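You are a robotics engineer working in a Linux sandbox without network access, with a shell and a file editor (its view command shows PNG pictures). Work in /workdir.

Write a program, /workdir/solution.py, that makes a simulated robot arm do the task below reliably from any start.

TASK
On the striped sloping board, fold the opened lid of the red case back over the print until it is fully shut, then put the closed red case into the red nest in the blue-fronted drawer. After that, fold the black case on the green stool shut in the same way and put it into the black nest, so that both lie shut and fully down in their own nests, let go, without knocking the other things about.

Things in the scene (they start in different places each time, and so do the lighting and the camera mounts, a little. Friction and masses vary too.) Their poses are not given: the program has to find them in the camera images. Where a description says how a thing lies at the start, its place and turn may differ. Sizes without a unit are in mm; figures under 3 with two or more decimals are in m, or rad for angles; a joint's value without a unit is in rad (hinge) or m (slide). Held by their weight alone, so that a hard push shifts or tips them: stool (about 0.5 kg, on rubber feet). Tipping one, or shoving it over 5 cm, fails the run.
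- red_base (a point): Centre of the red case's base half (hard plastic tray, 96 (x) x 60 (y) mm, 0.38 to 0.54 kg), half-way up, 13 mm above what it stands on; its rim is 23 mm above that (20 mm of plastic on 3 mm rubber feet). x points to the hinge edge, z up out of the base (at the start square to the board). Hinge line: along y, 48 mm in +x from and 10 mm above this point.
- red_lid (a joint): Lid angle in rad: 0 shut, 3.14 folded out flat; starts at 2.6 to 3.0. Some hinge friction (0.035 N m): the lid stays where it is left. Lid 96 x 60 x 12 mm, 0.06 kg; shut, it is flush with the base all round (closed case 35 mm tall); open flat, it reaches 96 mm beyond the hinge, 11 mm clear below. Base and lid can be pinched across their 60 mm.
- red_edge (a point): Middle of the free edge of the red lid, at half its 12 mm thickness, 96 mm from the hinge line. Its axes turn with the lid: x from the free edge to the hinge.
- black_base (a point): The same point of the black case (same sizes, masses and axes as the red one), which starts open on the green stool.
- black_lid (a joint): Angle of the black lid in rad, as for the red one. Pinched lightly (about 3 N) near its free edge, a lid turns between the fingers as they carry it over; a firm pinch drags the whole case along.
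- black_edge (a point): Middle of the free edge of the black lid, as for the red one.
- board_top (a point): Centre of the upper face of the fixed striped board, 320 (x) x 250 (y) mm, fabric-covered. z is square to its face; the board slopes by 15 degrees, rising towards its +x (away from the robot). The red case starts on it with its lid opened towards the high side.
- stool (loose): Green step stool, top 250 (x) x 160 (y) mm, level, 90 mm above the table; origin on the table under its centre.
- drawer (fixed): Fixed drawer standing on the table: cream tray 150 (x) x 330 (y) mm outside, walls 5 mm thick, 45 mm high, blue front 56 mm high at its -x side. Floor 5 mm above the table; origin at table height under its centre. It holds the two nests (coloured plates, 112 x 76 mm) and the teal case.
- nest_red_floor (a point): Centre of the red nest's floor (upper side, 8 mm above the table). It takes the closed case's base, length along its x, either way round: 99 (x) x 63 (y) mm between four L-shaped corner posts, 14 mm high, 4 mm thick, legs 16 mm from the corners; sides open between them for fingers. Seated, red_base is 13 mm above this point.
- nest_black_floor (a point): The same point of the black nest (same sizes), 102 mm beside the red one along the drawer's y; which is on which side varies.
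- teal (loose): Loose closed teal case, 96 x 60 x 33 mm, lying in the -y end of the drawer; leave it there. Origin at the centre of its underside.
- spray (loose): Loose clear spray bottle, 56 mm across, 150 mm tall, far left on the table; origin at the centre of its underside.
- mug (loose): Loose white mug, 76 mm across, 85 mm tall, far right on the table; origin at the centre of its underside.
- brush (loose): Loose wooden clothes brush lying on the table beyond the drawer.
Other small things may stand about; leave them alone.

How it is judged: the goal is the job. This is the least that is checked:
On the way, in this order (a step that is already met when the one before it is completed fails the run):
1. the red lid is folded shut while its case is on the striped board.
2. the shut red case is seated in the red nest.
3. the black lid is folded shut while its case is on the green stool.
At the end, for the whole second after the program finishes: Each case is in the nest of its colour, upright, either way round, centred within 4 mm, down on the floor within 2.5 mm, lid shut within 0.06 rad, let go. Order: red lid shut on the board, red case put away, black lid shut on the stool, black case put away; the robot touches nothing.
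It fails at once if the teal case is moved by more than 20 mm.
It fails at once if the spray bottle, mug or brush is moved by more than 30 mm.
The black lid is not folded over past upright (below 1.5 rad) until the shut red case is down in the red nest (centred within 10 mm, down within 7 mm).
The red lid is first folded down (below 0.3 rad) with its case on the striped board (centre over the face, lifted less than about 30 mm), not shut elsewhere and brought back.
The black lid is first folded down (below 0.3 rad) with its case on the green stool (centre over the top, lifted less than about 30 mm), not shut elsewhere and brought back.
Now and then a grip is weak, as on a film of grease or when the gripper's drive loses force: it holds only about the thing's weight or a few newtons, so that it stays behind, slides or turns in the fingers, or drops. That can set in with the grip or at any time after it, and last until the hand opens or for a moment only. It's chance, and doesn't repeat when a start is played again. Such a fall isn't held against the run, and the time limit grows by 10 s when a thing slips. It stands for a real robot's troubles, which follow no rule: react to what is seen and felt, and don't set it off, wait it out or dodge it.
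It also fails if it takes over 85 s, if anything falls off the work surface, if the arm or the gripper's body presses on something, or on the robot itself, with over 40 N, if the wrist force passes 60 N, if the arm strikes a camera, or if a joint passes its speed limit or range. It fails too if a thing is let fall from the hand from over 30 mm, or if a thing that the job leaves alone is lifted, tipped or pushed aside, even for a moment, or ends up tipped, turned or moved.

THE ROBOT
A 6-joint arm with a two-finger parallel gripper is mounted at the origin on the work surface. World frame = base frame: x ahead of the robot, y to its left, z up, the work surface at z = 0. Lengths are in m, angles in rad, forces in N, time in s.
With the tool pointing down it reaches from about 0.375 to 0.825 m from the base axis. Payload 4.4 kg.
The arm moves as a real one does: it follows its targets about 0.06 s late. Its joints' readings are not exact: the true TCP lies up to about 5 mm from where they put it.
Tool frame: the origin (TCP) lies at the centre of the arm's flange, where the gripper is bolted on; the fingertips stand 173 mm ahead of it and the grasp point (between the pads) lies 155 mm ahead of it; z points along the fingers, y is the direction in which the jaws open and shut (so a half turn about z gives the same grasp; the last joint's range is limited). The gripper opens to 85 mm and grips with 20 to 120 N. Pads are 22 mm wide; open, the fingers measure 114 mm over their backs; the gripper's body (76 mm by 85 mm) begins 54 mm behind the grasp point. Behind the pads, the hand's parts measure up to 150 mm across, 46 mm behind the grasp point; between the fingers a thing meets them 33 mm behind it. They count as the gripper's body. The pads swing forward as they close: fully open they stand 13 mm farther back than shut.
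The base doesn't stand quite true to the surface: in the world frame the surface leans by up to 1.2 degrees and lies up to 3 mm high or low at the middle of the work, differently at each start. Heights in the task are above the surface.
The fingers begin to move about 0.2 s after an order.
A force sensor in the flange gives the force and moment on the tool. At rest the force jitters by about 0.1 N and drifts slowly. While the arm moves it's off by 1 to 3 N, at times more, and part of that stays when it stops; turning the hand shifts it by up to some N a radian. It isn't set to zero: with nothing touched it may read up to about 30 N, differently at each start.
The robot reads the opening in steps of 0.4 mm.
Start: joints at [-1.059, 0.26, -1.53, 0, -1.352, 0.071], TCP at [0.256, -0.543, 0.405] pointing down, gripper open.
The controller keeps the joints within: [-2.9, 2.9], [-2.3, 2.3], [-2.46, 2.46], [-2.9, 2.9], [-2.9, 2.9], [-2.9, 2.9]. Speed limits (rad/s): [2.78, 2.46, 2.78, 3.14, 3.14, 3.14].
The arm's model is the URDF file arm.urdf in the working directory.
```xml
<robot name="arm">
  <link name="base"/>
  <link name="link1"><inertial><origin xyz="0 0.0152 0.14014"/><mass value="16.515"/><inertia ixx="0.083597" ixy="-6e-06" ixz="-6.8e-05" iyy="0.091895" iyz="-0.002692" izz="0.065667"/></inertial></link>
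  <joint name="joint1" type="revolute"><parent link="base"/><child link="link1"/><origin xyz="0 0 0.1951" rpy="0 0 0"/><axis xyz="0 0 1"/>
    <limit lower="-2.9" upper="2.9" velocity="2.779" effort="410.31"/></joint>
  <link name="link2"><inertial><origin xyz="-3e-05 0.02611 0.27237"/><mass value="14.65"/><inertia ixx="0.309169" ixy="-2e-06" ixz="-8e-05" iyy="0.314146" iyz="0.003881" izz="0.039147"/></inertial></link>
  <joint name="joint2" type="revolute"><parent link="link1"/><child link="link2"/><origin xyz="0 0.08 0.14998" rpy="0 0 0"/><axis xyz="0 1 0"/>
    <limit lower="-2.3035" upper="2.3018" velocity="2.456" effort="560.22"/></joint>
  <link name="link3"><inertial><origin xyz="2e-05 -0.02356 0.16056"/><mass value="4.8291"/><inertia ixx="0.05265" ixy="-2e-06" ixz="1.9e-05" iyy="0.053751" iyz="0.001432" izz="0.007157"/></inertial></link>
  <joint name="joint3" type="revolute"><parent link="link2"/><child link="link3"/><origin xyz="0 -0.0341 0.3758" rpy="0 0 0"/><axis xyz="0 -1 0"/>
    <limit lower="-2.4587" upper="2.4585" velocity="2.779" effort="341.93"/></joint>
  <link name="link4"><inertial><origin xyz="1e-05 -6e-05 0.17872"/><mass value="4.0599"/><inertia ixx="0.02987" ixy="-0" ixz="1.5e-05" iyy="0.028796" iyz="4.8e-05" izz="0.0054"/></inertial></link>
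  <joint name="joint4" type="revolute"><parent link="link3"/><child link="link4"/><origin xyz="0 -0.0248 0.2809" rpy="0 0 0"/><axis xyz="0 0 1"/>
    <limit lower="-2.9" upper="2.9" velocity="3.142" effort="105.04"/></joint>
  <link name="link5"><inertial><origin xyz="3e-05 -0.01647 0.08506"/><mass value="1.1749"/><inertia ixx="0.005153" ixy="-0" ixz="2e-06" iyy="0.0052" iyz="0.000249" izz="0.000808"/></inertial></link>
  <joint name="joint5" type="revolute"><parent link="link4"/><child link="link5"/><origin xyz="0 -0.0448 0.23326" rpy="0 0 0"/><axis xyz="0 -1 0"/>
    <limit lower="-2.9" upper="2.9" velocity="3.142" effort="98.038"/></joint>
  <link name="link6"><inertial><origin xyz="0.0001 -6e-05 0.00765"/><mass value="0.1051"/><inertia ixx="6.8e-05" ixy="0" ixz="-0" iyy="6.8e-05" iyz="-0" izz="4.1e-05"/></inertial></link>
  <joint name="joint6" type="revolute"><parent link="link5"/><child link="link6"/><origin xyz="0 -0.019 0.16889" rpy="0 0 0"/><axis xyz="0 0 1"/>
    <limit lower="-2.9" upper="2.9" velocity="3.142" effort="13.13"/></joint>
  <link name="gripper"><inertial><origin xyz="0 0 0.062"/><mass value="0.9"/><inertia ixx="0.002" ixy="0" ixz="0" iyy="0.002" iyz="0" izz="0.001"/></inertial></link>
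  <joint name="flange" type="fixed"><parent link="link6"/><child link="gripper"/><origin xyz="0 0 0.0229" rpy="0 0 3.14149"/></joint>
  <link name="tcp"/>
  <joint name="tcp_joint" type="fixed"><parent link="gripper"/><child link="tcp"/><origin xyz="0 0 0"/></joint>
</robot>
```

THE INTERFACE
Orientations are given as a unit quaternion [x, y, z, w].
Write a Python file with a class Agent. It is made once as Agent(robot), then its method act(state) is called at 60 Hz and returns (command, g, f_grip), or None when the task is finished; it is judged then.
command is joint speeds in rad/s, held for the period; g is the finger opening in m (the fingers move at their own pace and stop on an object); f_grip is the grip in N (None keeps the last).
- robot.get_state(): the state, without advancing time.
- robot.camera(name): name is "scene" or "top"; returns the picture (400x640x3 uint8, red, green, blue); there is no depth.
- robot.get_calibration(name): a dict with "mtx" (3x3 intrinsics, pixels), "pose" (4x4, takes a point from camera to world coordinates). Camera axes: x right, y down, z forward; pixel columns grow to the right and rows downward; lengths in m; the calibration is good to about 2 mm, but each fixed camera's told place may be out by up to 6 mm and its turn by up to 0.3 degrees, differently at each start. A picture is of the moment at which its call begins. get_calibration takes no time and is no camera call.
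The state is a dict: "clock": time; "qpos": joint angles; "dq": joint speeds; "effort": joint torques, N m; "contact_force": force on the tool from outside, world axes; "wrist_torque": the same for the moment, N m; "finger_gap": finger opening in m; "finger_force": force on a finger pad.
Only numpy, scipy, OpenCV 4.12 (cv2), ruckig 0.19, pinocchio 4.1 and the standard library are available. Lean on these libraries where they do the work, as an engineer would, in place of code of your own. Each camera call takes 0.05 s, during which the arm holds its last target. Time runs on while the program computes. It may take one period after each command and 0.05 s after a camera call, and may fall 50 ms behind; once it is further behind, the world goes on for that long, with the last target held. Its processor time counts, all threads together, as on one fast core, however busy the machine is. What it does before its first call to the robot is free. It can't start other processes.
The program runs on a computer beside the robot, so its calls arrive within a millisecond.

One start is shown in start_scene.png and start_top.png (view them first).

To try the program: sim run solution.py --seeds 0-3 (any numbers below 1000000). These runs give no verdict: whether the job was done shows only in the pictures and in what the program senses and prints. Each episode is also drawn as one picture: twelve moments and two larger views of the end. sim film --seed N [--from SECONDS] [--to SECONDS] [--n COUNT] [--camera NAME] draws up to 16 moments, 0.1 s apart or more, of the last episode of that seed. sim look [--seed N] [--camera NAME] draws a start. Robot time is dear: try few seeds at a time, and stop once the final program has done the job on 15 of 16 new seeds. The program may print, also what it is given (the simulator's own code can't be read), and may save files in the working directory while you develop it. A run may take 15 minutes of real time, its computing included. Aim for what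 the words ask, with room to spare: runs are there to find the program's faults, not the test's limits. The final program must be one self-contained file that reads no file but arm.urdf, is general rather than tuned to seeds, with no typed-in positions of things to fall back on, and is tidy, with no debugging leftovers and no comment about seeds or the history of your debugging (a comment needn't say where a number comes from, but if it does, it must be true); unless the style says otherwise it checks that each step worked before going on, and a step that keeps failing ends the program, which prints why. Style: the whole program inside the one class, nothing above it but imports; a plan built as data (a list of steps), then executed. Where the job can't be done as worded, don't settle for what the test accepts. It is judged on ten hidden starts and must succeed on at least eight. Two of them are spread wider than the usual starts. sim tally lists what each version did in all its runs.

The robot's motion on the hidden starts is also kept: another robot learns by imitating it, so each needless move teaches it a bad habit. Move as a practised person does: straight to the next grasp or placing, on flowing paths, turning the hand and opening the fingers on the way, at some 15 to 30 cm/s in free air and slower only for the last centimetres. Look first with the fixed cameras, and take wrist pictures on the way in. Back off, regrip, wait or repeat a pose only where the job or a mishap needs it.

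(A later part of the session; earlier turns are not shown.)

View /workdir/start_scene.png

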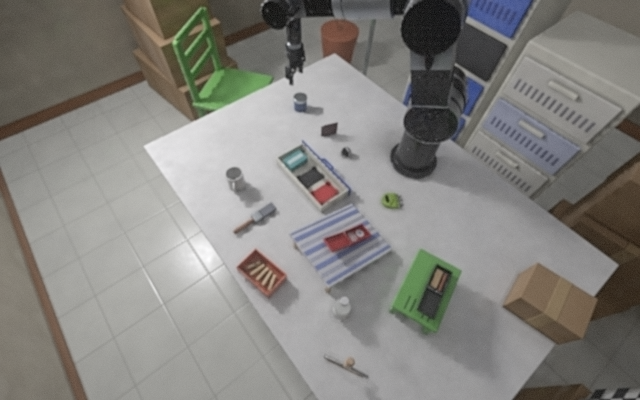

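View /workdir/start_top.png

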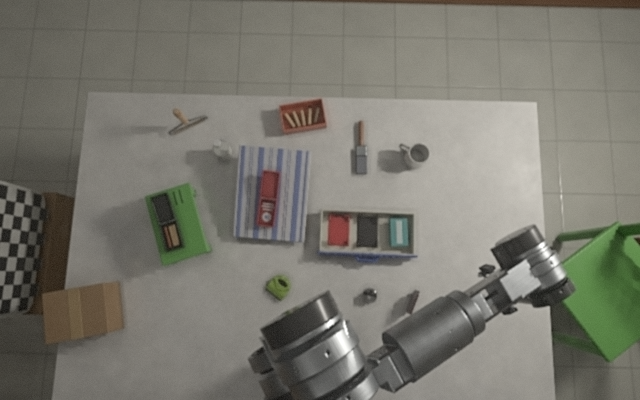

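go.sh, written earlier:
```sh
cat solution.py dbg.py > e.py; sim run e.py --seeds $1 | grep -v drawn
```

```bash
cd /workdir && cat -n solution.py | sed -n 1,420p
```

```bash
cd /workdir && cat -n solution.py | sed -n '421,$p'; cat dbg.py go.sh
```

```text
     1	import itertools
     2	from collections import deque
     3	
     4	import cv2
     5	import numpy as np
     6	import pinocchio as pin
     7	from scipy.interpolate import BSpline
     8	from scipy.optimize import differential_evolution, least_squares
     9	
    10	
    11	class Agent:
    12	    """Folds two hinged cases shut and seats each in the nest of its colour.
    13	
    14	    Box models are fitted to both cameras' pictures. A lid is carried over in a light pinch. A held case is
    15	    measured against its nest in the scene camera, then slid into the nest's corner by feel.
    16	
    17	    Frames: a case's origin is under the centre of its base, x towards the hinge, z up. The hand frame is the tool
    18	    frame moved to the grasp point. Steps are generators that yield one command per period and return None on
    19	    success, or else what went wrong.
    20	    """
    21	
    22	    PLAN = [("reach", "red"), ("pinch", "red"), ("fold", "red"),
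    23	            ("grasp", "red"), ("carry", "red"), ("seat", "red"),
    24	            ("reach", "black"), ("check", "red"), ("pinch", "black"), ("fold", "black"),
    25	            ("grasp", "black"), ("carry", "black"), ("seat", "black"),
    26	            ("withdraw", "black"), ("check", "black")]
    27	    MISHAPS_PER_CASE = 4
    28	
    29	    # The things.
    30	    LENGTH, WIDTH, FEET, RIM, LID = 0.096, 0.060, 0.003, 0.023, 0.012
    31	    SLOPE = np.radians(15)
    32	    STOOL_TOP = 0.090
    33	    NEST_FLOOR, NEST_PITCH, POST = 0.008, 0.102, 0.014
    34	
    35	    # Handling.
    36	    GRASP_POINT = 0.155
    37	    WIDE, AJAR, PINCH, CLAMP = 0.085, 0.069, 0.0599, 0.045
    38	    LIGHT, FIRM = 20.0, 70.0
    39	    PINCH_RADII = (0.081, 0.087)  # from the hinge, at the end and at the start of a fold
    40	    SWING, UPRIGHT = 1.1, 1.65  # on a slope the hand turns with the lid, by at most SWING, until this angle
    41	    GRIP_HEIGHT = 0.022
    42	    CRUISE = 0.28
    43	    LOOKS_SHUT = 0.1
    44	
    45	    # The joint servos: the error in rad that each load causes, their damping in s and integral rate in 1/s.
    46	    DT = 1 / 60
    47	    INERTIA = np.array([3.7, 7.5, 4.1, 0.6, 0.5, 0.3]) * 1e-3
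    48	    DRAG = np.array([4.4, 6.0, 8.6, 2.1, 1.6, 0.6]) * 1e-3
    49	    FRICTION = np.array([3.2, 3.9, 4.8, 3.7, 4.1, 1.6]) * 1e-3
    50	    DAMPING = np.array([0.08, 0.078, 0.054, 0.022, 0.02, 0.02])
    51	    INTEGRAL = 4.1
    52	
    53	    # Plan views of the work surface.
    54	    CAMERAS = ("top", "scene")
    55	    CELL = 0.003
    56	    MAP_X, MAP_Y = np.arange(0.1, 1.0, CELL), np.arange(-0.75, 0.85, CELL)
    57	    IN_REACH = np.hypot(*np.meshgrid(MAP_Y, MAP_X)) < 0.9
    58	
    59	    UP = np.array([0.0, 0.0, 1.0])
    60	    CORNERS = np.array(list(itertools.product((False, True), repeat=3)))
    61	    HALF_TURN = np.diag([-1.0, -1.0, 1.0, 1.0])
    62	    DOWNWARD = np.diag([1.0, -1.0, -1.0, 1.0])
    63	
    64	    def __init__(self, robot):
    65	        cv2.setNumThreads(1)
    66	        self.robot = robot
    67	        self.model = pin.buildModelFromUrdf("arm.urdf")
    68	        self.data = self.model.createData()
    69	        self.tcp = self.model.getFrameId("tcp")
    70	        self.q_max, self.dq_max = self.model.upperPositionLimit - 0.03, 0.7 * self.model.velocityLimit
    71	        calibrations = {name: robot.get_calibration(name) for name in self.CAMERAS}
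    72	        self.cameras = {name: (np.array(c["mtx"]), np.array(c["pose"])) for name, c in calibrations.items()}
    73	        self.table = self.pose((0.55, 0, 0))
    74	        self.state = robot.get_state()
    75	        self.q = np.array(self.state["qpos"])
    76	        self.hand = self.hand_at(self.q)
    77	        self.dq, self.sliding, self.lead, self.integral = np.zeros((4, 6))
    78	        self.opening, self.grip = self.WIDE, self.LIGHT
    79	        self.wrenches, self.zero = deque(maxlen=6), None
    80	        self.offset = np.zeros(3)  # from where the cameras put a point to where the arm finds it
    81	        self.cases, self.starts, self.drawer, self.nest_y, self.background = {}, {}, None, {}, {}
    82	        self.stroke = None  # the hand's rotation, lean and swing for the coming fold
    83	        self.held = None  # the gripped case's pose in the hand frame
    84	        self.program = self.execute()
    85	
    86	    def act(self, state):
    87	        self.state = state
    88	        self.wrenches.append(np.r_[state["contact_force"], state["wrist_torque"]])
    89	        return next(self.program, None)
    90	
    91	    # ------------------------------------------------------------------ the plan
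    92	
    93	    def execute(self):
    94	        trouble = self.survey()
    95	        index, mishaps = 0, {"red": 0, "black": 0}
    96	        while index < len(self.PLAN) and not trouble:
    97	            step, colour = self.PLAN[index]
    98	            mishap = yield from getattr(self, step)(colour)
    99	            index += 1
   100	            if not mishap:
   101	                continue
   102	            print(f"{self.state['clock']:.1f} s, {step} {colour}: {mishap}")
   103	            mishaps[colour] += 1
   104	            yield from self.take_stock(colour)
   105	            case = self.cases[colour]
   106	            if self.seated(colour):
   107	                index = len(self.PLAN) if colour == "black" else self.PLAN.index(("reach", "black"))
   108	            elif mishaps[colour] > self.MISHAPS_PER_CASE:
   109	                trouble = f"the {colour} case keeps failing, lastly in '{step}': {mishap}"
   110	            elif case["seen"] < 0.35 or case["pose"][2, 2] < 0.7:
   111	                trouble = f"the {colour} case is not to be seen lying upright"
   112	            else:
   113	                index = self.PLAN.index(("reach" if case["lid"] > self.LOOKS_SHUT else "grasp", colour))
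   114	        print(f"Stopped: {trouble}." if trouble else "Both cases lie shut in their nests.")
   115	
   116	    def reach(self, colour):
   117	        """Bring the open fingers astride the lid, near its free edge."""
   118	        case = self.cases[colour]
   119	        jaws = self.jaws_across(case)
   120	        swing = np.clip(case["lid"] - self.UPRIGHT, 0, self.SWING) if case["pose"][2, 0] > 0.1 else 0.0
   121	
   122	        def elbow_strain(lean):
   123	            course = self.fold_course(case, lean, swing, np.array([case["lid"], self.UPRIGHT, 1.2, 0.8]))
   124	            return max(abs(self.solve(self.hand_on(jaws, row), 8, self.q)[2] + 1.5) for row in course)
   125	
   126	        lean = min(swing * np.array([0.25, 0.4, 0.55, 0.7]), key=elbow_strain) if swing else 0.0
   127	        self.stroke = jaws, lean, swing
   128	        start = self.fold_course(case, lean, swing, np.array([case["lid"]]))[0]
   129	        return (yield from self.descend_on(self.hand_on(jaws, start), self.WIDE))
   130	
   131	    def pinch(self, colour):
   132	        """Close lightly on the lid; when one pad meets it first, move over so that it is not pushed aside."""
   133	        start, side = self.hand, self.cases[colour]["pose"][:3, 1]
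   134	        shift, touch = np.zeros(3), None
   135	        self.grip = self.LIGHT
   136	        for period in range(80):
   137	            if period == 8:
   138	                self.tare()
   139	            gap, force = self.state["finger_gap"], self.state["finger_force"]
   140	            if gap < self.WIDTH + 0.001 and force > 1.2:
   141	                self.offset = self.offset + shift
   142	                return None
   143	            push = np.cross(self.felt()[1], start[:3, 2]) @ side / self.GRASP_POINT
   144	            if touch is None and force > 0.1 and abs(push) > 0.25 and gap > self.WIDTH + 0.001:
   145	                touch = np.sign(push) * (gap - self.WIDTH) / 2 * side
   146	            if touch is not None:
   147	                shift = shift + self.capped(touch - shift, 0.035 * self.DT)
   148	            self.opening = max(self.opening - 0.06 * self.DT, self.PINCH)
   149	            yield from self.tick(self.pose(shift) @ start)
   150	        return "no lid between the fingers"
   151	
   152	    def fold(self, colour):
   153	        """Carry the lid over, letting it turn between the pads, and slide the pads on down until it must be shut.
   154	
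   155	        The fingers act as a stiff spring, so a pinch far lighter than the least grip is set by their opening.
   156	        """
   157	        case, (jaws, lean, swing) = self.cases[colour], self.stroke
   158	        normal = case["pose"][:3, 2]
   159	        angles = np.linspace(case["lid"], -0.1, 240)
   160	        course = self.fold_course(case, lean, swing, angles)
   161	        speeds = np.interp(angles, (0.2, 0.5, 1.6, 1.9), (0.03, 0.11, 0.1, 0.11 + 0.09 * (swing > 0)))
   162	        indices = self.schedule(course * np.repeat((1, 0.2), 3), speeds, accel=0.4)
   163	        slack, relief = 0, 0.0
   164	        for row, angle in zip(self.interpolate(course, indices), np.interp(indices, range(240), angles)):
   165	            pinch, pressure = self.state["finger_force"], self.felt()[0] @ normal
   166	            if pinch < 2:
   167	                self.opening = max(self.opening - 0.0002 * self.DT, self.PINCH - 0.0002)
   168	            slack = slack + 1 if pinch < 0.3 else 0
   169	            if slack > 20:
   170	                return "the lid slipped out of the pinch"
   171	            if pressure > 16 and angle < 0.03:
   172	                break
   173	            if pressure > 20:
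   174	                yield from self.brake()
   175	                return "the lid would not go down"
   176	            bear_down = swing > 0 and 1.1 < angle < 1.95 and pressure < 3 and relief > -0.008
   177	            relief += self.DT * (0.04 * np.clip((pressure - 8) / 4, 0, 1) - 0.025 * bear_down)
   178	            yield from self.tick(self.pose(relief * np.clip(angle, 0, 1) * normal) @ self.hand_on(jaws, row))
   179	        case["lid"] = 0.0
   180	        return None
   181	
   182	    def fold_course(self, case, lean, swing, angles):
   183	        """Rows of the hand's (place, turn from upright) that take the lid through the given angles.
   184	
   185	        On a slope the case slides more easily than its lid turns in the pinch. So the hand turns with the rising
   186	        lid, from lean through swing, and from the top on it bears down towards the hinge.
   187	        """
   188	        radius = np.interp(angles, (1.1, 1.9), self.PINCH_RADII)
   189	        cos, sin = np.cos(angles), np.sin(angles)
   190	        local = np.c_[self.LENGTH / 2 - radius * cos + self.LID / 2 * sin, 0 * angles,
   191	                      self.RIM + radius * sin + self.LID / 2 * cos]
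   192	        near = np.add.outer(angles, np.linspace(-0.15, 0.15, 61))
   193	        stages = (0.3, self.UPRIGHT - 0.35, self.UPRIGHT, self.UPRIGHT + swing + 0.15)
   194	        leans = np.interp(near, stages, (0, lean - swing, lean - swing, lean + 0.15 * (swing > 0))).mean(1)
   195	        return np.c_[self.apply(case["pose"], local) + self.offset, np.outer(leans, case["pose"][:3, 1])]
   196	
   197	    def grasp(self, colour):
   198	        """Grip the case across its middle, and see that it is shut and how it lies in the hand."""
   199	        case = self.cases[colour]
   200	        astride = self.state["finger_gap"] < self.WIDTH + 0.002 and self.state["finger_force"] > 0
   201	        if astride:
   202	            self.opening = self.AJAR
   203	            yield from self.wait(0.1)
   204	            slid = [case["pose"] @ self.pose((x, 0, 0)) for x in np.arange(-0.04, 0.017, 0.008)]
   205	            self.measure(colour, self.pictures(), slid, (0.006, 0.004, 0, 0, 0, 0, 0), (2.5,))
   206	            while self.state["finger_force"] > 0 and self.state["finger_gap"] < self.WIDTH + 0.002:
   207	                yield from self.tick()
   208	        middle = self.apply(case["pose"], (0, 0, self.GRIP_HEIGHT)) + self.offset
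   209	        hand = self.placed(self.jaws_across(case), middle)
   210	        if astride:
   211	            jaws, self.zero = hand[:3, 1], None
   212	            poses = list(self.path(self.pose(jaws * (jaws @ (self.hand[:3, 3] - middle))) @ hand, speed=0.15))
   213	            yield from self.follow(poses[:-10])
   214	            self.opening, self.grip = self.CLAMP, self.FIRM
   215	            yield from self.follow(poses[-10:])
   216	            yield from self.wait(0.23)
   217	        else:
   218	            mishap = yield from self.descend_on(hand, self.AJAR + 0.008)
   219	            if mishap:
   220	                return mishap
   221	            self.opening, self.grip = self.CLAMP, self.FIRM
   222	            yield from self.wait(0.45)
   223	        if abs(self.state["finger_gap"] - self.WIDTH) > 0.004:
   224	            return "the fingers did not close on the case's sides"
   225	
   226	        hand, rotation = self.hand_at(self.state["qpos"]), case["pose"][:3, :3]
   227	        self.measure(colour, self.pictures(), [case["pose"]], (0.005, 0.005, 0, 0, 0, 0.02, 0.1), (3, 1.5))
   228	        if case["lid"] > 0.2 or case["seen"] < 0.45:
   229	            return "the case does not look shut"
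   230	        self.held = self.placed(self.hand[:3, :3].T @ rotation, (np.linalg.inv(hand) @ case["pose"])[:3, 3])
   231	        return None
   232	
   233	    def carry(self, colour):
   234	        """Bring the case above its nest, to where the scene camera sees the two apart, and measure it there."""
   235	        case, nest, ray = self.cases[colour], self.nest(colour), self.line_of_sight(colour)
   236	        height = np.clip(0.074 / ray[1], 0.11, 0.14)
   237	        above = nest @ self.pose((0, min(height * ray[1] - 0.074, 0), height))
   238	        goal = self.easiest([above @ turn @ np.linalg.inv(self.held) for turn in (np.eye(4), self.HALF_TURN)])
   239	        start, end = self.hand[:3, 3], goal[:3, 3]
   240	        top = max(start[2] + 0.085, end[2] + 0.01)
   241	        via = [np.r_[start[:2], top], np.r_[(start[:2] + 2 * end[:2]) / 3, top]]
   242	        if np.linalg.norm((end - start)[:2]) < 0.05:
   243	            via = [np.r_[start[:2], (start[2] + end[2]) / 2]]
   244	        self.zero = None
   245	        kept = yield from self.follow(self.path(goal, via, start_speed=0.1, turning=(0.15, 0.95)), self.empty_handed)
   246	        case["pose"] = self.hand @ self.held
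   247	        if not kept:
   248	            return "the case slipped out of the hand"
   249	
   250	        yield from self.wait(0.08)
   251	        hand = self.hand_at(self.state["qpos"])
   252	        images, expected = self.pictures(), hand @ self.held
   253	        self.measure(colour, images, [expected], (0.004, 0.003, 0.002, 0, 0.02, 0, 0), (2.5, 1.5))
   254	        if case["seen"] < 0.45:
   255	            pads = self.pose((0, 0, self.GRIP_HEIGHT))
   256	            slipped = [expected @ pads @ self.pose((0, 0, -sunk), (0, pitch, 0)) @ np.linalg.inv(pads)
   257	                       for sunk in (0, 0.005, 0.01) for pitch in np.arange(-0.45, 0.46, 0.15)]
   258	            self.measure(colour, images, slipped, (0.004, 0.002, 0.004, 0, 0.08, 0, 0), (2.5, 1.5))
   259	            if case["seen"] < 0.55:
   260	                case["pose"] = expected
   261	                return "the case has shifted in the hand"
   262	        self.held = np.linalg.inv(hand) @ case["pose"]
   263	        return None
   264	
   265	    def seat(self, colour):
   266	        """Lower the case, far corner first, towards the nest's far corner, let the posts guide it down and let go.
   267	
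   268	        It comes in along the scene camera's line of sight, so that an error in its height does no harm.
   269	        """
   270	        nest, ray = self.nest(colour), self.line_of_sight(colour)
   271	        axes, sign = nest[:3, :3], np.sign(ray[:2])
   272	        way_round = np.eye(4) if (self.hand @ self.held)[:3, 0] @ axes[:, 0] > 0 else self.HALF_TURN
   273	        to_hand = way_round @ np.linalg.inv(self.held)
   274	        deep = 0.004  # below this height the case is between the posts
   275	
   276	        def hand_for(place):
   277	            tilt = np.clip((place[2] - 0.003) / 0.005, 0, 1) * np.array([0.05 * sign[1], -0.03 * sign[0], 0])
   278	            return nest @ self.pose(place, tilt) @ to_hand
   279	
   280	        place = np.r_[0.001 * sign, self.POST - self.FEET] + 0.01 * ray
   281	        if not (yield from self.follow(self.path(hand_for(place), speed=0.22, end_speed=0.07), self.empty_handed)):
   282	            return "the case slipped out of the hand"
   283	        since_wall, since_floor, down = np.full(2, np.inf), np.inf, False
   284	        for period in range(300):
   285	            if period == 7:
   286	                self.tare()
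   287	            force = axes.T @ self.felt()[0]
   288	            sideways, bearing = sign * force[:2], force[2] - 0.6 * abs(force[:2]).sum()
   289	            since_wall = np.where(sideways - 0.7 * max(force[2], 0) > 2, 0, since_wall + self.DT)
   290	            since_floor = 0 if bearing > 3 else since_floor + self.DT
   291	            at_wall, spent = since_wall < 0.6, sign * place[:2] < -0.008
   292	            down = since_floor == 0 and (place[2] < deep or (at_wall.all() and place[2] < 2 * deep))
   293	            if down or (since_floor == 0 and (at_wall | spent).all() and spent.any()) or place[2] < -0.009:
   294	                break
   295	            inward = np.maximum(abs(ray[:2]), 0.6 * (since_floor < 0.3)) * (place[2] > deep) * ~spent
   296	            inward = np.where(at_wall, -0.3 * (sideways > 1.5), inward) + 0.3 * (sideways < -3)
   297	            lower = np.clip((3 - bearing) / 3, -0.4, 0.3 if since_floor < 0.2 else 1 if place[2] > deep else 0.65)
   298	            place = place - 0.012 * self.DT * np.r_[sign * inward, lower]
   299	            self.place_dbg = place
   300	            yield from self.tick(hand_for(place))
   301	        self.cases[colour]["pose"] = self.hand @ self.held
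   302	        yield from self.tick(self.pose(0.0005 * self.UP) @ self.hand)
   303	        yield from self.let_go()
   304	        return None if down else "the case was not felt to reach the nest's floor"
   305	
   306	    def withdraw(self, _colour):
   307	        yield from self.follow(self.path(self.pose(0.13 * self.UP) @ self.hand, start_speed=0.12))
   308	
   309	    def check(self, colour):
   310	        """See that the case lies shut in its nest."""
   311	        yield from self.tick()
   312	        return None if self.look_in_nest(colour, self.pictures()) else "the case does not look seated"
   313	
   314	    def look_in_nest(self, colour, images):
   315	        nest = self.nest(colour)
   316	        way_round = np.eye(4) if self.cases[colour]["pose"][:3, 0] @ nest[:3, 0] > 0 else self.HALF_TURN
   317	        self.measure(colour, images, [nest @ way_round], (0.004, 0.004, 0.003, 0, 0, 0.01, 0.05), (3, 1.5))
   318	        return self.seated(colour)
   319	
   320	    def seated(self, colour):
   321	        case = self.cases[colour]
   322	        lie = np.linalg.inv(self.nest(colour)) @ case["pose"]
   323	        return (case["seen"] > 0.55 and case["lid"] < self.LOOKS_SHUT and abs(lie[:2, 3]).max() < 0.004
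   324	                and lie[2, 3] < 0.004 and lie[2, 2] > np.cos(0.07) and abs(lie[1, 0]) < 0.06)
   325	
   326	    def take_stock(self, colour):
   327	        """After a mishap: put down whatever is held, move out of the cameras' way and find the case afresh."""
   328	        if self.held is not None and not self.empty_handed():
   329	            yield from self.set_down()
   330	        if self.state["finger_force"] > 0:
   331	            yield from self.let_go()
   332	        self.held = self.zero = None
   333	        start, (x, y) = self.hand[:3, 3], self.cases[colour]["pose"][:2, 3]
   334	        bearing = np.arctan2(y, x) - 0.65
   335	        end = np.array([0.47 * np.cos(bearing), 0.47 * np.sin(bearing), 0.24])
   336	        jaws = np.arctan2(-self.hand[0, 1], self.hand[1, 1])
   337	        aside = self.pose(end, (0, 0, jaws + np.pi + bearing - np.arctan2(start[1], start[0]))) @ self.DOWNWARD
   338	        via = [start + 0.01 * self.UP, np.r_[start[:2], max(start[2] + 0.04, end[2])]]
   339	        goal = self.easiest([aside, aside @ self.HALF_TURN])
   340	        yield from self.follow(self.path(goal, via, start_speed=0.1, turning=(0.3, 1)))
   341	        images, last_known = self.pictures(), self.cases[colour]["pose"]
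   342	        if np.linalg.norm((last_known - self.nest(colour))[:2, 3]) > 0.1 or not self.look_in_nest(colour, images):
   343	            self.relocate(colour, images, last_known[:2, 3])
   344	
   345	    def set_down(self):
   346	        """Lower the hand until what it holds is borne by something else."""
   347	        for period in range(400):
   348	            if period in (0, 20):
   349	                self.tare()
   350	            if self.felt()[0][2] > 3.5 or self.empty_handed():
   351	                break
   352	            yield from self.tick(self.pose(-min(period / 10, 1) * 0.025 * self.DT * self.UP) @ self.hand)
   353	        yield from self.tick(self.pose(0.001 * self.UP) @ self.hand)
   354	
   355	    # ------------------------------------------------------------------ the hand
   356	
   357	    def jaws_across(self, case):
   358	        """The hand's rotation with the jaws across the case and the fingers as upright as that allows."""
   359	        pitch = np.arctan2(case["pose"][2, 0], case["pose"][2, 2])
   360	        hand = case["pose"] @ self.pose((0, 0, self.RIM), (0, pitch, 0)) @ self.DOWNWARD
   361	        return self.easiest([hand, hand @ self.HALF_TURN])[:3, :3]
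   362	
   363	    def hand_on(self, rotation, row):
   364	        """The hand pose for a row of (place, turn from the given rotation)."""
   365	        return self.placed(pin.exp3(row[3:]) @ rotation, row[:3])
   366	
   367	    def descend_on(self, goal, opening):
   368	        """Arch over to the goal, opening the fingers on the way, and come down on it with the jaws on either side."""
   369	        start, end, jaws = self.hand[:3, 3], goal[:3, 3], goal[:3, 1]
   370	        up = self.UP - jaws * jaws[2]
   371	        via = [end + 0.12 * up, end + 0.02 * up]
   372	        if start[2] < end[2] + 0.08:
   373	            via = [start + 0.01 * self.UP, np.r_[start[:2], max(start[2] + 0.03, end[2] + 0.1)], *via]
   374	        self.zero = None
   375	        for hand in self.path(goal, via, end_speed=0.06, turning=(0.1, 0.85)):
   376	            if np.linalg.norm(hand[:3, 3] - start) > 0.04:
   377	                self.opening = opening
   378	            if self.zero is None and np.linalg.norm(hand[:3, 3] - end) < 0.04:
   379	                self.tare()
   380	            yield from self.tick(hand)
   381	            force, moment = self.felt()
   382	            if force @ up > 8:
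   383	                self.offset = self.offset + 0.008 * jaws * np.sign(np.cross(up, moment) @ jaws)
   384	                yield from self.brake()
   385	                return "a finger came down on something"
   386	        return None
   387	
   388	    def let_go(self):
   389	        self.opening, self.held = max(self.AJAR, self.state["finger_gap"]), None
   390	        yield from self.wait(0.33)
   391	        self.zero = None
   392	
   393	    def empty_handed(self):
   394	        return self.state["finger_gap"] < self.WIDTH - 0.005
   395	
   396	    def tare(self):
   397	        self.zero = np.mean(self.wrenches, 0)
   398	
   399	    def felt(self):
   400	        """Force and moment on the hand since the last tare."""
   401	        if self.zero is None:
   402	            return np.zeros((2, 3))
   403	        return ((self.wrenches[-1] + self.wrenches[-2]) / 2 - self.zero).reshape(2, 3)
   404	
   405	    # ------------------------------------------------------------------ motion
   406	
   407	    def hand_at(self, q):
   408	        pin.framesForwardKinematics(self.model, self.data, np.asarray(q))
   409	        return self.data.oMf[self.tcp].homogeneous @ self.pose((0, 0, self.GRASP_POINT))
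   410	
   411	    def solve(self, hand, rounds, q):
   412	        """Joint angles for a hand pose, starting from q."""
   413	        goal = pin.SE3(hand @ self.pose((0, 0, -self.GRASP_POINT)))
   414	        for _ in range(rounds):
   415	            J = pin.computeFrameJacobian(self.model, self.data, q, self.tcp, pin.LOCAL)
   416	            pin.framesForwardKinematics(self.model, self.data, q)
   417	            error = pin.log6(self.data.oMf[self.tcp].actInv(goal)).vector
   418	            q = q + self.capped(J.T @ np.linalg.solve(J @ J.T + 1e-5 * np.eye(6), error), 0.5)
   419	        return q
   420
```

```text
   421	    def easiest(self, hands):
   422	        """Of some equivalent hand poses, the one that takes the least turning within the last joint's range."""
   423	        def cost(hand):
   424	            turn = pin.log3(hand[:3, :3] @ self.hand[:3, :3].T)
   425	            q = self.q
   426	            for share in (0.25, 0.5, 0.75, 1):
   427	                point = self.hand[:3, 3] + share * (hand - self.hand)[:3, 3]
   428	                q = self.solve(self.placed(pin.exp3(share * turn) @ self.hand[:3, :3], point), 4, q)
   429	            return np.linalg.norm(turn) + abs(q[5] - self.q[5]) + 10 * (abs(q[5]) > 2.6)
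   430	        return min(hands, key=cost)
   431	
   432	    def tick(self, hand=None):
   433	        """One period's command towards a hand pose, leading the servos by what their loads would cost them."""
   434	        q = self.q
   435	        if hand is not None:
   436	            self.hand, q = hand, np.clip(self.solve(hand, 2, q), -self.q_max, self.q_max)
   437	        dq = (q - self.q) / self.DT
   438	        dq /= max(1.0, abs(dq / self.dq_max).max())
   439	        self.sliding = np.clip(self.sliding + dq * self.DT / 1.5e-4, -1, 1)
   440	        load = self.INERTIA * np.clip((dq - self.dq) / self.DT, -5, 5) + self.DRAG * dq + self.FRICTION * self.sliding
   441	        lead_rate = (load - self.lead - self.integral) / (self.DAMPING + self.DT)
   442	        self.lead = self.lead + lead_rate * self.DT
   443	        if abs(dq).max() < 0.3 and np.linalg.norm(self.felt()[0]) < 5.5:  # otherwise the servos stop integrating
   444	            self.integral = self.integral + self.INTEGRAL * self.lead * self.DT
   445	        self.q, self.dq = self.q + dq * self.DT, dq
   446	        yield dq + lead_rate, self.opening, self.grip
   447	
   448	    def wait(self, seconds):
   449	        for _ in range(round(seconds / self.DT)):
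   450	            yield from self.tick()
   451	
   452	    def follow(self, hands, give_up=None):
   453	        """Pass through the hand poses; slow to a stop and return False if give_up() comes true."""
   454	        for hand in hands:
   455	            step = (hand - self.hand)[:3, 3]
   456	            yield from self.tick(hand)
   457	            if give_up and give_up():
   458	                for share in np.linspace(1, 0, 10):
   459	                    yield from self.tick(self.pose(share * step) @ self.hand)
   460	                return False
   461	        return True
   462	
   463	    def brake(self):
   464	        """After an unforeseen contact, take the target back to just above where the hand has got to."""
   465	        start, goal = self.hand, self.hand_at(self.state["qpos"])[:3, 3] + 0.003 * self.UP
   466	        for share in np.linspace(0.2, 1, 5):
   467	            yield from self.tick(self.pose(share * (goal - start[:3, 3])) @ start)
   468	
   469	    def path(self, goal, via=(), speed=CRUISE, start_speed=None, end_speed=None, turning=(0.0, 1.0)):
   470	        """Hand poses, one per period, on a smooth curve shaped by the via points."""
   471	        start = self.hand
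   472	        control = np.array([start[:3, 3], *via, goal[:3, 3]])
   473	        degree = min(2, len(control) - 1)
   474	        knots = np.r_[[0] * degree, np.linspace(0, 1, len(control) - degree + 1), [1] * degree]
   475	        points = BSpline(knots, control, degree)(np.linspace(0, 1, 500))
   476	        s = np.r_[0, np.cumsum(np.linalg.norm(np.diff(points, axis=0), axis=1) + 1e-9)]
   477	        share = np.clip((s / s[-1] - turning[0]) / (turning[1] - turning[0]), 0, 1)
   478	        turns = np.outer(share ** 2 * (3 - 2 * share), pin.log3(goal[:3, :3] @ start[:3, :3].T))
   479	        speeds = np.full(len(s), speed)
   480	        speeds[s < 0.015] = start_speed or speed
   481	        speeds[s > s[-1] - 0.02] = end_speed or speed
   482	        samples = np.c_[points, turns]
   483	        for sample in self.interpolate(samples, self.schedule(samples * np.repeat((1, 0.12), 3), speeds)):
   484	            yield self.hand_on(start[:3, :3], sample)
   485	
   486	    def schedule(self, points, speeds, accel=0.7):
   487	        """Fractional indices into a dense path, one per period, keeping to its speed limits, from rest to rest."""
   488	        ds = np.linalg.norm(np.diff(points, axis=0), axis=1) + 1e-8
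   489	        s = np.r_[0, np.cumsum(ds)]
   490	        heading = np.diff(points, axis=0) / ds[:, None]
   491	        bend = np.linalg.norm(np.diff(heading, axis=0), axis=1) / ds[1:]
   492	        squared = np.r_[0, np.minimum(speeds[1:-1] ** 2, accel / (bend + 1e-6)), 0]
   493	        gain = 2 * accel * s
   494	        squared = np.minimum.accumulate(squared - gain) + gain
   495	        squared = np.minimum.accumulate((squared + gain)[::-1])[::-1] - gain
   496	        v = np.sqrt(np.maximum(squared, 0))
   497	        t = np.r_[0, np.cumsum(2 * ds / (v[1:] + v[:-1] + 1e-9))]
   498	        along = np.interp(np.arange(0, t[-1] + self.DT, self.DT), t, s)
   499	        return np.interp(np.convolve(np.pad(along, 6, "edge"), np.ones(7) / 7, "valid"), s, np.arange(len(s)))
   500	
   501	    @staticmethod
   502	    def interpolate(rows, indices):
   503	        return np.column_stack([np.interp(indices, np.arange(len(rows)), column) for column in rows.T])
   504	
   505	    # ------------------------------------------------------------------ geometry
   506	
   507	    @staticmethod
   508	    def placed(rotation, point):
   509	        T = np.eye(4)
   510	        T[:3, :3], T[:3, 3] = rotation, point
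   511	        return T
   512	
   513	    def pose(self, point=(0, 0, 0), turn=(0, 0, 0)):
   514	        return self.placed(pin.exp3(np.asarray(turn, float)), point)
   515	
   516	    @staticmethod
   517	    def apply(T, points):
   518	        return np.asarray(points) @ T[:3, :3].T + T[:3, 3]
   519	
   520	    @staticmethod
   521	    def capped(vector, length):
   522	        return vector / max(1.0, np.linalg.norm(vector) / length)
   523	
   524	    def lid_frame(self, angle):
   525	        """The lid in its case's frame: origin on the hinge, reaching along -x, its outside towards +z."""
   526	        return self.pose((self.LENGTH / 2, 0, self.RIM), (0, angle, 0))
   527	
   528	    def frames(self, thing):
   529	        return thing["pose"], thing["pose"] @ self.lid_frame(thing["lid"])
   530	
   531	    def nest(self, colour):
   532	        return self.drawer["pose"] @ self.pose((0, self.nest_y[colour], self.NEST_FLOOR))
   533	
   534	    def line_of_sight(self, colour):
   535	        """From a nest towards the scene camera, in the nest's frame, per unit of height."""
   536	        eye = self.apply(np.linalg.inv(self.nest(colour)), self.cameras["scene"][1][:3, 3])
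   537	        return eye / eye[2]
   538	
   539	    def case_boxes(self, colour):
   540	        """A model's box is (colour, or None if it only hides others; on the lid?; low corner; high corner)."""
   541	        x, y = self.LENGTH / 2, self.WIDTH / 2
   542	        return [(colour, False, (-x, -y, self.FEET), (x, y, self.RIM)),
   543	                (colour, True, (-2 * x, -y, 0), (0, y, self.LID))]
   544	
   545	    def drawer_boxes(self):
   546	        boxes = [(None, False, (0.070, -0.165, 0), (0.075, 0.165, 0.045)),
   547	                 (None, False, (-0.080, -0.165, 0), (-0.070, 0.165, 0.056)),
   548	                 (None, False, (-0.075, 0.160, 0), (0.075, 0.165, 0.045))]
   549	        floor, top = self.NEST_FLOOR, self.NEST_FLOOR + self.POST
   550	        for colour, y in self.nest_y.items():
   551	            boxes.append((colour, False, (-0.056, y - 0.038, 0.005), (0.056, y + 0.038, floor)))
   552	            for sx, sy in itertools.product((-1, 1), repeat=2):
   553	                a, b = (sx * 0.0335, y + sy * 0.0155, floor), (sx * 0.0535, y + sy * 0.0355, top)
   554	                boxes.append((None, False, np.minimum(a, b), np.maximum(a, b)))
   555	        return boxes
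   556	
   557	    def arm_boxes(self):
   558	        """(frame, low corner, high corner) of boxes around the hand and arm, where the cameras would put them."""
   559	        shift = self.pose(-self.offset)
   560	        hand, y = shift @ self.hand_at(self.state["qpos"]), self.state["finger_gap"] / 2
   561	        links = [shift @ self.data.oMi[joint].homogeneous for joint in (3, 4, 5)]
   562	        return [(hand, (-0.016, y - 0.002, -0.04), (0.016, y + 0.02, 0.015)),
   563	                (hand, (-0.016, -y - 0.02, -0.04), (0.016, 0.002 - y, 0.015)),
   564	                (hand, (-0.022, -0.07, -0.1), (0.022, 0.07, -0.025)),
   565	                (hand, (-0.04, -0.043, -0.3), (0.04, 0.043, -0.054)),
   566	                (links[0], (-0.08, -0.1, -0.09), (0.08, 0.07, 0.29)),
   567	                (links[1], (-0.055, -0.06, 0), (0.055, 0.06, 0.28)),
   568	                (links[2], (-0.055, -0.075, -0.055), (0.055, 0.045, 0.06))]
   569	
   570	    # ------------------------------------------------------------------ finding things
   571	
   572	    def pictures(self):
   573	        return {name: self.robot.camera(name).astype(np.float32) for name in self.CAMERAS}
   574	
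   575	    def project(self, name, points):
   576	        mtx, camera = self.cameras[name]
   577	        p = (points - camera[:3, 3]) @ camera[:3, :3] @ mtx.T
   578	        return p[..., :2] / p[..., 2:]
   579	
   580	    @staticmethod
   581	    def sample(image, pixels):
   582	        pixels = pixels.astype(np.float32)
   583	        return cv2.remap(image, pixels[..., 0], pixels[..., 1], cv2.INTER_CUBIC, borderMode=cv2.BORDER_REPLICATE)
   584	
   585	    def plan_view(self, image, height):
   586	        """The top camera's picture redrawn as a map of the level plane at the given height."""
   587	        mtx, camera = self.cameras["top"]
   588	        grid = np.array([[0, self.CELL, self.MAP_X[0]], [self.CELL, 0, self.MAP_Y[0]], [0, 0, height]])
   589	        grid[:, 2] -= camera[:3, 3]
   590	        return cv2.warpPerspective(image, mtx @ camera[:3, :3].T @ grid, self.IN_REACH.shape[::-1],
   591	                                   flags=cv2.INTER_LINEAR | cv2.WARP_INVERSE_MAP, borderMode=cv2.BORDER_REPLICATE)
   592	
   593	    @staticmethod
   594	    def ramp(value, low, high):
   595	        return np.clip((value - low) / (high - low), 0, 1).astype(np.float32)
   596	
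   597	    def table_grey(self, name, image):
   598	        x, y = np.meshgrid(self.MAP_X[::6], self.MAP_Y[::6])
   599	        return np.median(self.sample(image, self.project(name, np.stack([x, y, 0 * x], -1))), (0, 1))
   600	
   601	    def colour_masks(self, view, grey):
   602	        """How surely, from 0 to 1, each pixel of a view has each colour."""
   603	        r, g, b = np.moveaxis(np.log((view + 4) / (grey + 4)), -1, 0)
   604	        red = self.ramp(r - g, 0.2, 0.45) * self.ramp((b - g) / np.maximum(r - g, 0.1), -0.3, -0.15)
   605	        green = self.ramp(g - np.maximum(r, b), 0.1, 0.25)
   606	        return {"red": red, "green": green, "blue": self.ramp(b - np.maximum(r, g), 0.05, 0.15),
   607	                "tan": self.ramp(r - b, 0.1, 0.3) * self.ramp(r - g, 0.03, 0.1),
   608	                "black": self.ramp(-np.maximum(np.maximum(r, g), b), 0.15, 0.9) * (1 - green) * (1 - red)}
   609	
   610	    def blobs(self, mask, count):
   611	        """Centres of the largest patches of a plan view's mask within the arm's reach."""
   612	        solid = cv2.morphologyEx(((mask > 0.5) & self.IN_REACH).astype(np.uint8), cv2.MORPH_CLOSE, np.ones((5, 5)))
   613	        _, _, stats, centres = cv2.connectedComponentsWithStats(solid)
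   614	        largest = 1 + np.argsort(-stats[1:, cv2.CC_STAT_AREA])[:count]
   615	        return [(self.MAP_X[0], self.MAP_Y[0]) + self.CELL * centres[k, ::-1] for k in largest]
   616	
   617	    def match(self, masks, pattern, degrees, centres, radius):
   618	        """Best (score, x, y, yaw) near the centres for a pattern of (mask, weight, x, y, length, width) patches."""
   619	        reach = max(np.hypot(abs(x) + length / 2, abs(y) + width / 2) for _, _, x, y, length, width in pattern)
   620	        n, m = int(reach / self.CELL) + 1, int(radius / self.CELL) + 1
   621	        u, v = np.mgrid[-n:n + 1, -n:n + 1] * self.CELL
   622	        windows = [{name: cv2.getRectSubPix(masks[name], (2 * (n + m) + 1,) * 2,
   623	                                            ((y - self.MAP_Y[0]) / self.CELL, (x - self.MAP_X[0]) / self.CELL))
   624	                    for name, *_ in pattern} for x, y in centres]
   625	        best = (0.0, 0.0, 0.0, 0.0)
   626	        for yaw in np.radians(degrees):
   627	            along, across = u * np.cos(yaw) + v * np.sin(yaw), v * np.cos(yaw) - u * np.sin(yaw)
   628	            kernels = {}
   629	            for name, weight, x, y, length, width in pattern:
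   630	                patch = (abs(along - x) <= length / 2) & (abs(across - y) <= width / 2)
   631	                kernels[name] = kernels.get(name, 0) + patch.astype(np.float32) * float(weight / patch.sum())
   632	            for (x, y), window in zip(centres, windows):
   633	                score = sum(cv2.matchTemplate(window[name], kernel, cv2.TM_CCORR) for name, kernel in kernels.items())
   634	                _, peak, _, (j, i) = cv2.minMaxLoc(score)
   635	                best = max(best, (peak, x + (i - m) * self.CELL, y + (j - m) * self.CELL, yaw))
   636	        return best
   637	
   638	    def survey(self):
   639	        """Find the drawer and both open cases, and bring the two cameras into agreement."""
   640	        self.background = images = self.pictures()
   641	        grey = self.table_grey("top", images["top"])
   642	        masks = self.colour_masks(self.plan_view(images["top"], self.NEST_FLOOR), grey)
   643	        reds, layouts = self.blobs(masks["red"], 3), []
   644	        for red_y, black_y in ((0, self.NEST_PITCH), (self.NEST_PITCH, 0)):
   645	            pattern = [("red", 1, 0, 0, 0.112, 0.076), ("black", 1, 0, black_y - red_y, 0.112, 0.076),
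   646	                       ("red", -1, 0, 0, 0.14, 0.1)]
   647	            layouts.append((self.match(masks, pattern, range(-40, 41, 4), reds, 0.012), red_y, black_y))
   648	        (_, x, y, yaw), red_y, black_y = max(layouts)
   649	        self.nest_y = {"red": red_y, "black": black_y}
   650	        self.drawer = {"pose": self.pose((x, y, 0), (0, 0, yaw)) @ self.pose((0, -red_y, 0)), "lid": 0.0,
   651	                       "boxes": self.drawer_boxes(), "spread": (0.02, 0.02, 0, 0, 0, 0.1, 0)}
   652	
   653	        height = self.STOOL_TOP + self.RIM
   654	        masks = self.colour_masks(self.plan_view(images["top"], height), grey)
   655	        pattern = [("red", 1.5, 0.04, 0, 0.176, 0.06), ("red", -1, 0.04, 0, 0.21, 0.09), ("blue", 1, 0.04, 0, 0.2, 0.2)]
   656	        _, x, y, yaw = self.match(masks, pattern, range(-54, 55, 6), self.blobs(masks["red"], 3), 0.075)
   657	        self.cases["red"] = {"pose": self.stand_on_board(images, np.array([x, y, height]), yaw), "lid": 2.8,
< truncated lines 238-298 >
...       return ((np.minimum(seems, 1) - 0.35) * (1 - self.silhouette(name, arm, 0, shape))).astype(np.float32)
   719	
   720	    def relocate(self, colour, images, near):
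   721	        """Find a case that has slipped or fallen by its silhouettes: flat on the table, board or stool, or askew."""
   722	        case, eye = self.cases[colour], self.cameras["top"][1][:3, 3]
   723	        evidence = {name: self.evidence(colour, name, image) for name, image in images.items()}
   724	        _, x, y, yaw = self.match({"case": self.plan_view(evidence["top"], 0.08)}, [("case", 1, 0, 0, 0.096, 0.06)],
   725	                                  range(0, 180, 15), [near], 0.16)
   726	        spot = np.array([x, y, 0.08])
   727	        origins = {name: np.round(self.project(name, spot)) - 70 for name in images}
   728	        windows = {name: cv2.getRectSubPix(evidence[name], (141, 141), tuple(origins[name] + 70)) for name in images}
   729	
   730	        def lying(plane, along, across, turn, lid, rise=0.0, pitch=0.0, roll=0.0):
   731	            start, sight = self.apply(np.linalg.inv(plane), [eye, spot])
   732	            point = start + (sight - start) * (start[2] - rise - self.RIM) / (start[2] - sight[2])
   733	            heading = yaw + turn - np.arctan2(plane[1, 0], plane[0, 0])
   734	            rim = plane @ self.pose(point, (0, 0, heading)) @ self.pose((along, across, 0), (roll, pitch, 0))
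   735	            return {**case, "pose": rim @ self.pose((0, 0, -self.RIM)), "lid": max(lid, 0)}
   736	
   737	        def cost(p, plane):
   738	            thing = lying(plane, *p)
   739	            boxes = self.corners(thing)
   740	            cover = sum(np.vdot(window, self.silhouette(name, boxes, origins[name], window.shape))
   741	                        for name, window in windows.items())
   742	            return -cover * (1 - 0.04 * (thing["lid"] > 0) - 0.05 * (len(p) > 4))
   743	
   744	        floor = self.table @ self.pose((0, 0, 0.003))
   745	        options = []
   746	        for turn in (0, np.pi):
   747	            flat = [(-0.1, 0.03), (-0.03, 0.03), (turn - 0.5, turn + 0.5), (-2, 3.1)]
   748	            askew = flat + [(0, 0.12), (-0.7, 0.7), (-0.7, 0.7)]
   749	            for plane, bounds in [(floor, flat), (floor, askew)] + [(c["pose"], flat) for c in self.starts.values()]:
   750	                best = differential_evolution(cost, bounds, (plane,), popsize=6, maxiter=7 * len(bounds),
   751	                                              recombination=0.9, polish=False, seed=0)
   752	                options.append((best.fun, lying(plane, *best.x), bounds is askew))
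   753	        _, found, tilted = min(options, key=lambda option: option[0])
   754	        spread = (0.005, 0.005, 0.003, 0.08 * tilted, 0.08 * tilted, 0.08, 0.15 if found["lid"] else 0.04)
   755	        self.measure(colour, images, [found["pose"]], spread, (3, 2, 1.5), found["lid"])
   756	
   757	    # ------------------------------------------------------------------ fitting models to pictures
   758	
   759	    def outline(self, thing, name):
   760	        """Points on the outline of a thing's coloured boxes that the camera has a clear view of, as arrays by name."""
   761	        camera = self.cameras[name][1]
   762	        eye, frames, edges = camera[:3, 3], self.frames(thing), []
   763	        for index, (colour, on_lid, *ends) in enumerate(thing["boxes"]):
   764	            frame, ends = frames[on_lid], np.array(ends)
   765	            local_eye = (eye - frame[:3, 3]) @ frame[:3, :3]
   766	            facing = np.array([local_eye < ends[0], local_eye > ends[1]])
   767	            for axis, i, j in itertools.product(range(3), (0, 1), (0, 1)) if colour else ():
   768	                a, b = (axis + 1) % 3, (axis + 2) % 3
   769	                steps = np.arange(ends[0, axis] + 0.006, ends[1, axis] - 0.0055, 0.004)
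   770	                if facing[i, a] == facing[j, b] or not len(steps):
   771	                    continue
   772	                local = np.empty((len(steps), 3))
   773	                local[:, axis], local[:, a], local[:, b] = steps, ends[i, a], ends[j, b]
   774	                world = self.apply(frame, local)
   775	                out = np.cross(world[0] - eye, frame[:3, axis])
   776	                out *= np.sign(out @ (world[0] - self.apply(frame, ends.mean(0)))) / np.linalg.norm(out)
   777	                normal = camera[:3, :2].T @ out
   778	                face = (i, a) if facing[i, a] else (j, b)
   779	                shared = {"out": out, "normal": normal / np.linalg.norm(normal), "on_lid": on_lid, "box": index,
   780	                          "red": colour == "red", "glossy": colour == "black" and on_lid and face == (1, 2)}
   781	                edges.append({"local": local, "world": world,
   782	                              **{key: np.repeat([value], len(steps), 0) for key, value in shared.items()}})
   783	        points = {key: np.concatenate([edge[key] for edge in edges]) for key in edges[0]}
   784	
   785	        outside, inside = (points["world"] + margin * points["out"] - eye for margin in (0.004, -0.003))
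   786	        clear = np.ones(len(outside), bool)
   787	        for index, (colour, on_lid, *ends) in enumerate(thing["boxes"]):
   788	            for rays in (outside,) if colour else (outside, inside):
   789	                clear &= (self.entry(eye, rays, frames[on_lid], *ends) == np.inf) | (points["box"] == index)
   790	        for box in thing.get("covers", ()):
   791	            clear &= (self.entry(eye, outside, *box) > 1) & (self.entry(eye, inside, *box) > 1)
   792	        for box in thing.get("backdrops", ()):
   793	            clear &= self.entry(eye, outside, *box) == np.inf
   794	        return {key: value[clear] for key, value in points.items()}
   795	
   796	    @staticmethod
   797	    def entry(eye, rays, frame, low, high):
   798	        """At what multiple of its length each ray from the eye enters a box; infinite if it misses."""
   799	        t = (np.array([low, high])[:, None] - (eye - frame[:3, 3]) @ frame[:3, :3]) / (rays @ frame[:3, :3])
   800	        enters, leaves = t.min(0).max(1), t.max(0).min(1)
   801	        return np.where(enters <= leaves, enters, np.inf)
   802	
   803	    def find_edges(self, thing, name, image, search):
   804	        """The outline's points, with whether an edge is "found" within search pixels and the "line" it lies on."""
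   805	        points = self.outline(thing, name)
   806	        if not len(points["box"]):
   807	            return {**points, "found": np.zeros(0, bool), "line": np.zeros(0), "close": np.zeros(0, bool),
   808	                    "support": np.zeros(0)}
   809	        pixels, normal = self.project(name, points["world"]), points["normal"]
   810	        steps = np.arange(-search - 1, search + 1.01, 0.25)
   811	        strip = self.sample(image, pixels[:, None] + steps[:, None] * normal[:, None])
   812	        r, g, b = np.moveaxis(strip, -1, 0)
   813	        # A shade that rises from the thing to its surroundings. Lightness helps on red only away from its shadow.
   814	        aloft, red = thing.get("aloft", False), points["red"][:, None]
   815	        shade = np.where(red, 1.3 * g - 0.7 * r if aloft else g - r,
   816	                         np.maximum(r, g) + 1.5 * np.maximum(g - np.maximum(r, b), 0))
   817	        # Glare can reverse that rise, so there any change of colour counts.
   818	        glare = np.where(points["glossy"], 0.6, 0.3 * aloft)[:, None]
   819	        change = np.maximum(shade[:, 6:] - shade[:, :-6], glare * np.linalg.norm(strip[:, 6:] - strip[:, :-6], axis=2))
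   820	        lighter = g[:, 6:] - g[:, :-6]
   821	        merit = change / np.where(red, 60.0, 10.0 + np.minimum(shade[:, :-6], shade[:, 6:]))
   822	        merit[:, 1:-1] *= (change[:, 1:-1] >= change[:, :-2]) & (change[:, 1:-1] > change[:, 2:])
   823	        merit *= np.exp(-0.5 * (steps[3:-3] / search) ** 2)
   824	        rows, k = np.arange(len(merit)), 1 + merit[:, 1:-1].argmax(1)
   825	        before, peak, after = (change[rows, k + d] for d in (-1, 0, 1))
   826	        offset = steps[3 + k] + 0.125 * (before - after) / np.minimum(before - 2 * peak + after, -1e-6)
   827	        # Blur shifts an edge towards its darker side.
   828	        offset += np.where(points["red"], 0.3 if aloft else 0.1, 0.45) * np.clip(lighter[rows, k] / 25, -1, 1)
   829	        found = merit[rows, k] > 0.12
   830	        return {**points, "found": found, "line": (pixels * normal).sum(1) + offset,
   831	                "close": found & (abs(offset) < 0.8), "support": np.minimum(merit[rows, k], 0.5)}
   832	
   833	    def measure(self, colour, images, guesses, spread, searches, lid=0.0):
   834	        """Refine the best of some guesses at a case's pose, ignoring edges that are hidden or lie against its nest."""
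   835	        case, y = self.cases[colour], self.nest_y[colour]
   836	        fixtures = [(self.drawer["pose"], low, high) for _, _, low, high in self.drawer["boxes"]]
   837	        nest = [(frame, low, high) for frame, low, high in fixtures[3:] if abs((low[1] + high[1]) / 2 - y) < 0.04]
   838	        case.update(lid=lid, spread=spread, aloft=self.held is not None,
   839	                    covers=self.arm_boxes() + fixtures[:3], backdrops=nest)
   840	
   841	        def agreement(pose):
   842	            views = [self.find_edges({**case, "pose": pose}, name, image, 2) for name, image in images.items()]
   843	            support = np.concatenate([points["support"] for points in views])
   844	            return support.sum() / max(len(support), 12)
   845	
   846	        case["pose"] = max(guesses, key=agreement) if len(guesses) > 1 else guesses[0]
   847	        self.fit([case], images, searches)
   848	
   849	    def fit(self, things, images, searches, calibrate=False):
   850	        """Move the things until their outlines lie on the pictures' edges; "seen" is the share that then does.
   851	
   852	        A thing's "spread" says how far its place, turn and lid angle may be out (0: not at all). With calibrate,
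   853	        the cameras' poses and the table's height and lean are refined too, within their tolerances.
   854	        """
   855	        told, table, from_table = dict(self.cameras), self.table, np.linalg.inv(self.table)
   856	        starts = [(from_table @ thing["pose"], thing["lid"]) for thing in things]
   857	        camera_spread = [0.003] * 3 + [0.0022] * 3
   858	        spread = np.concatenate([np.r_[camera_spread, camera_spread, 0, 0, 0.002, 0.01, 0.01, 0] * calibrate]
   859	                                + [thing["spread"] for thing in things])
   860	
   861	        def place(deviations):
   862	            x = np.zeros(len(spread))
   863	            x[spread > 0] = deviations * spread[spread > 0]
   864	            for name, change in zip(self.CAMERAS, x[:12].reshape(2, 2, 3)):
   865	                self.cameras[name] = told[name][0], told[name][1] @ self.pose(*change)
   866	            self.table = table @ self.pose(x[12:15], x[15:18])
   867	            for thing, (start, lid), change in zip(things, starts, x[18:].reshape(-1, 7)):
   868	                thing.update(pose=self.table @ start @ self.pose(change[:3], change[3:6]), lid=lid + change[6])
   869	
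   870	        def misfit(deviations, edges, scale):
   871	            place(deviations)
   872	            errors = []
   873	            for thing, views in zip(things, edges):
   874	                body, lid = self.frames(thing)
   875	                for name, p in views.items():
   876	                    world = np.where(p["on_lid"][:, None], self.apply(lid, p["local"]), self.apply(body, p["local"]))
   877	                    errors.append(((self.project(name, world) * p["normal"]).sum(1) - p["line"])[p["found"]])
   878	            errors = np.concatenate(errors)
   879	            return np.r_[errors / (1 + (errors / scale) ** 2) ** 0.25 / 0.7, deviations]
   880	
   881	        deviations = np.zeros(np.count_nonzero(spread))
   882	        for search in searches:
   883	            edges = [{name: self.find_edges(thing, name, image, search) for name, image in images.items()}
   884	                     for thing in things]
   885	            deviations = least_squares(misfit, deviations, args=(edges, search / 4), max_nfev=4, ftol=0.01).x
   886	            place(deviations)
   887	        for thing, views in zip(things, edges):
   888	            close = np.concatenate([points["close"] for points in views.values()])
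   889	            thing["seen"] = close.sum() / max(len(close), 12)

import pickle, time, copy
Base=Agent
np.set_printoptions(precision=1,suppress=True,linewidth=200)
class Agent(Base):
    def __init__(s,r):
        fn=f'logs/{time.time_ns()}.pkl'; print(fn); s.f=open(fn,'wb',buffering=0); s.tag=''; s.place_dbg=np.zeros(3); s.last=None
        super().__init__(r)
        for n in ('reach','pinch','fold','grasp','carry','seat','check','take_stock'): s.wrap(n)
    def wrap(s,n):
        f=getattr(s,n)
        def g(c):
            s.tag=n+c[0]; t=s.state['clock']; s.pk=0; s.ff=[]
            r=yield from f(c)
            x=''
            if n=='fold': x=f"lean {s.stroke[1]:.2f} offset {s.offset*1e3} ff {np.percentile(s.ff[-120:],[0,50,100])}"
            if n=='seat': x=f"end {s.place_dbg*1e3}"
            if n in('grasp','carry','check','take_stock'):
                k=s.cases[c]; x=f"seen {k['seen']:.2f} lid {k['lid']:.3f}"
                if s.held is not None: x+=f" held {s.held[:3,3]*1e3}"
                if n in('check','take_stock'):
                    D=np.linalg.inv(s.nest(c))@k['pose']; x+=f" in nest {D[:3,3]*1e3} tilt {np.degrees(D[:2,2])}"
            if r or n not in('reach','pinch'): print(f"  [{t:.1f}-{s.state['clock']:.1f}] {s.tag} pk {s.pk:.0f} {x} -> {r}")
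            return r
        setattr(s,n,g)
    def pictures(s):
        im=super().pictures(); s.last=im
        s.f.write(pickle.dumps(('pic',(s.tag,s.hand_at(s.state['qpos']),{k:v.astype(np.uint8) for k,v in im.items()},dict(t=s.state['clock'],state=s.state),dict(s.cameras)))))
        return im
    def fit(s,things,images,searches,calibrate=False):
        pre=[dict(t) for t in things]
        super().fit(things,images,searches,calibrate)
        s.f.write(pickle.dumps(('fit',(s.tag,s.state['clock'],pre,things,searches,dict(s.cameras),s.table,s.nest_y))))
    def act(s,st):
        c=super().act(st)
        s.pk=max(getattr(s,'pk',0),np.linalg.norm(s.felt()[0])); getattr(s,'ff',[]).append(st['finger_force'])
        s.f.write(pickle.dumps(('log',(st['clock'],s.tag,s.hand,s.hand_at(st['qpos']),s.opening,st['finger_gap'],st['finger_force'],st['contact_force'],st['wrist_torque'],s.q,st['qpos'],s.felt(),s.place_dbg))))
        return c
cat solution.py dbg.py > e.py; sim run e.py --seeds $1 | grep -v drawn
```

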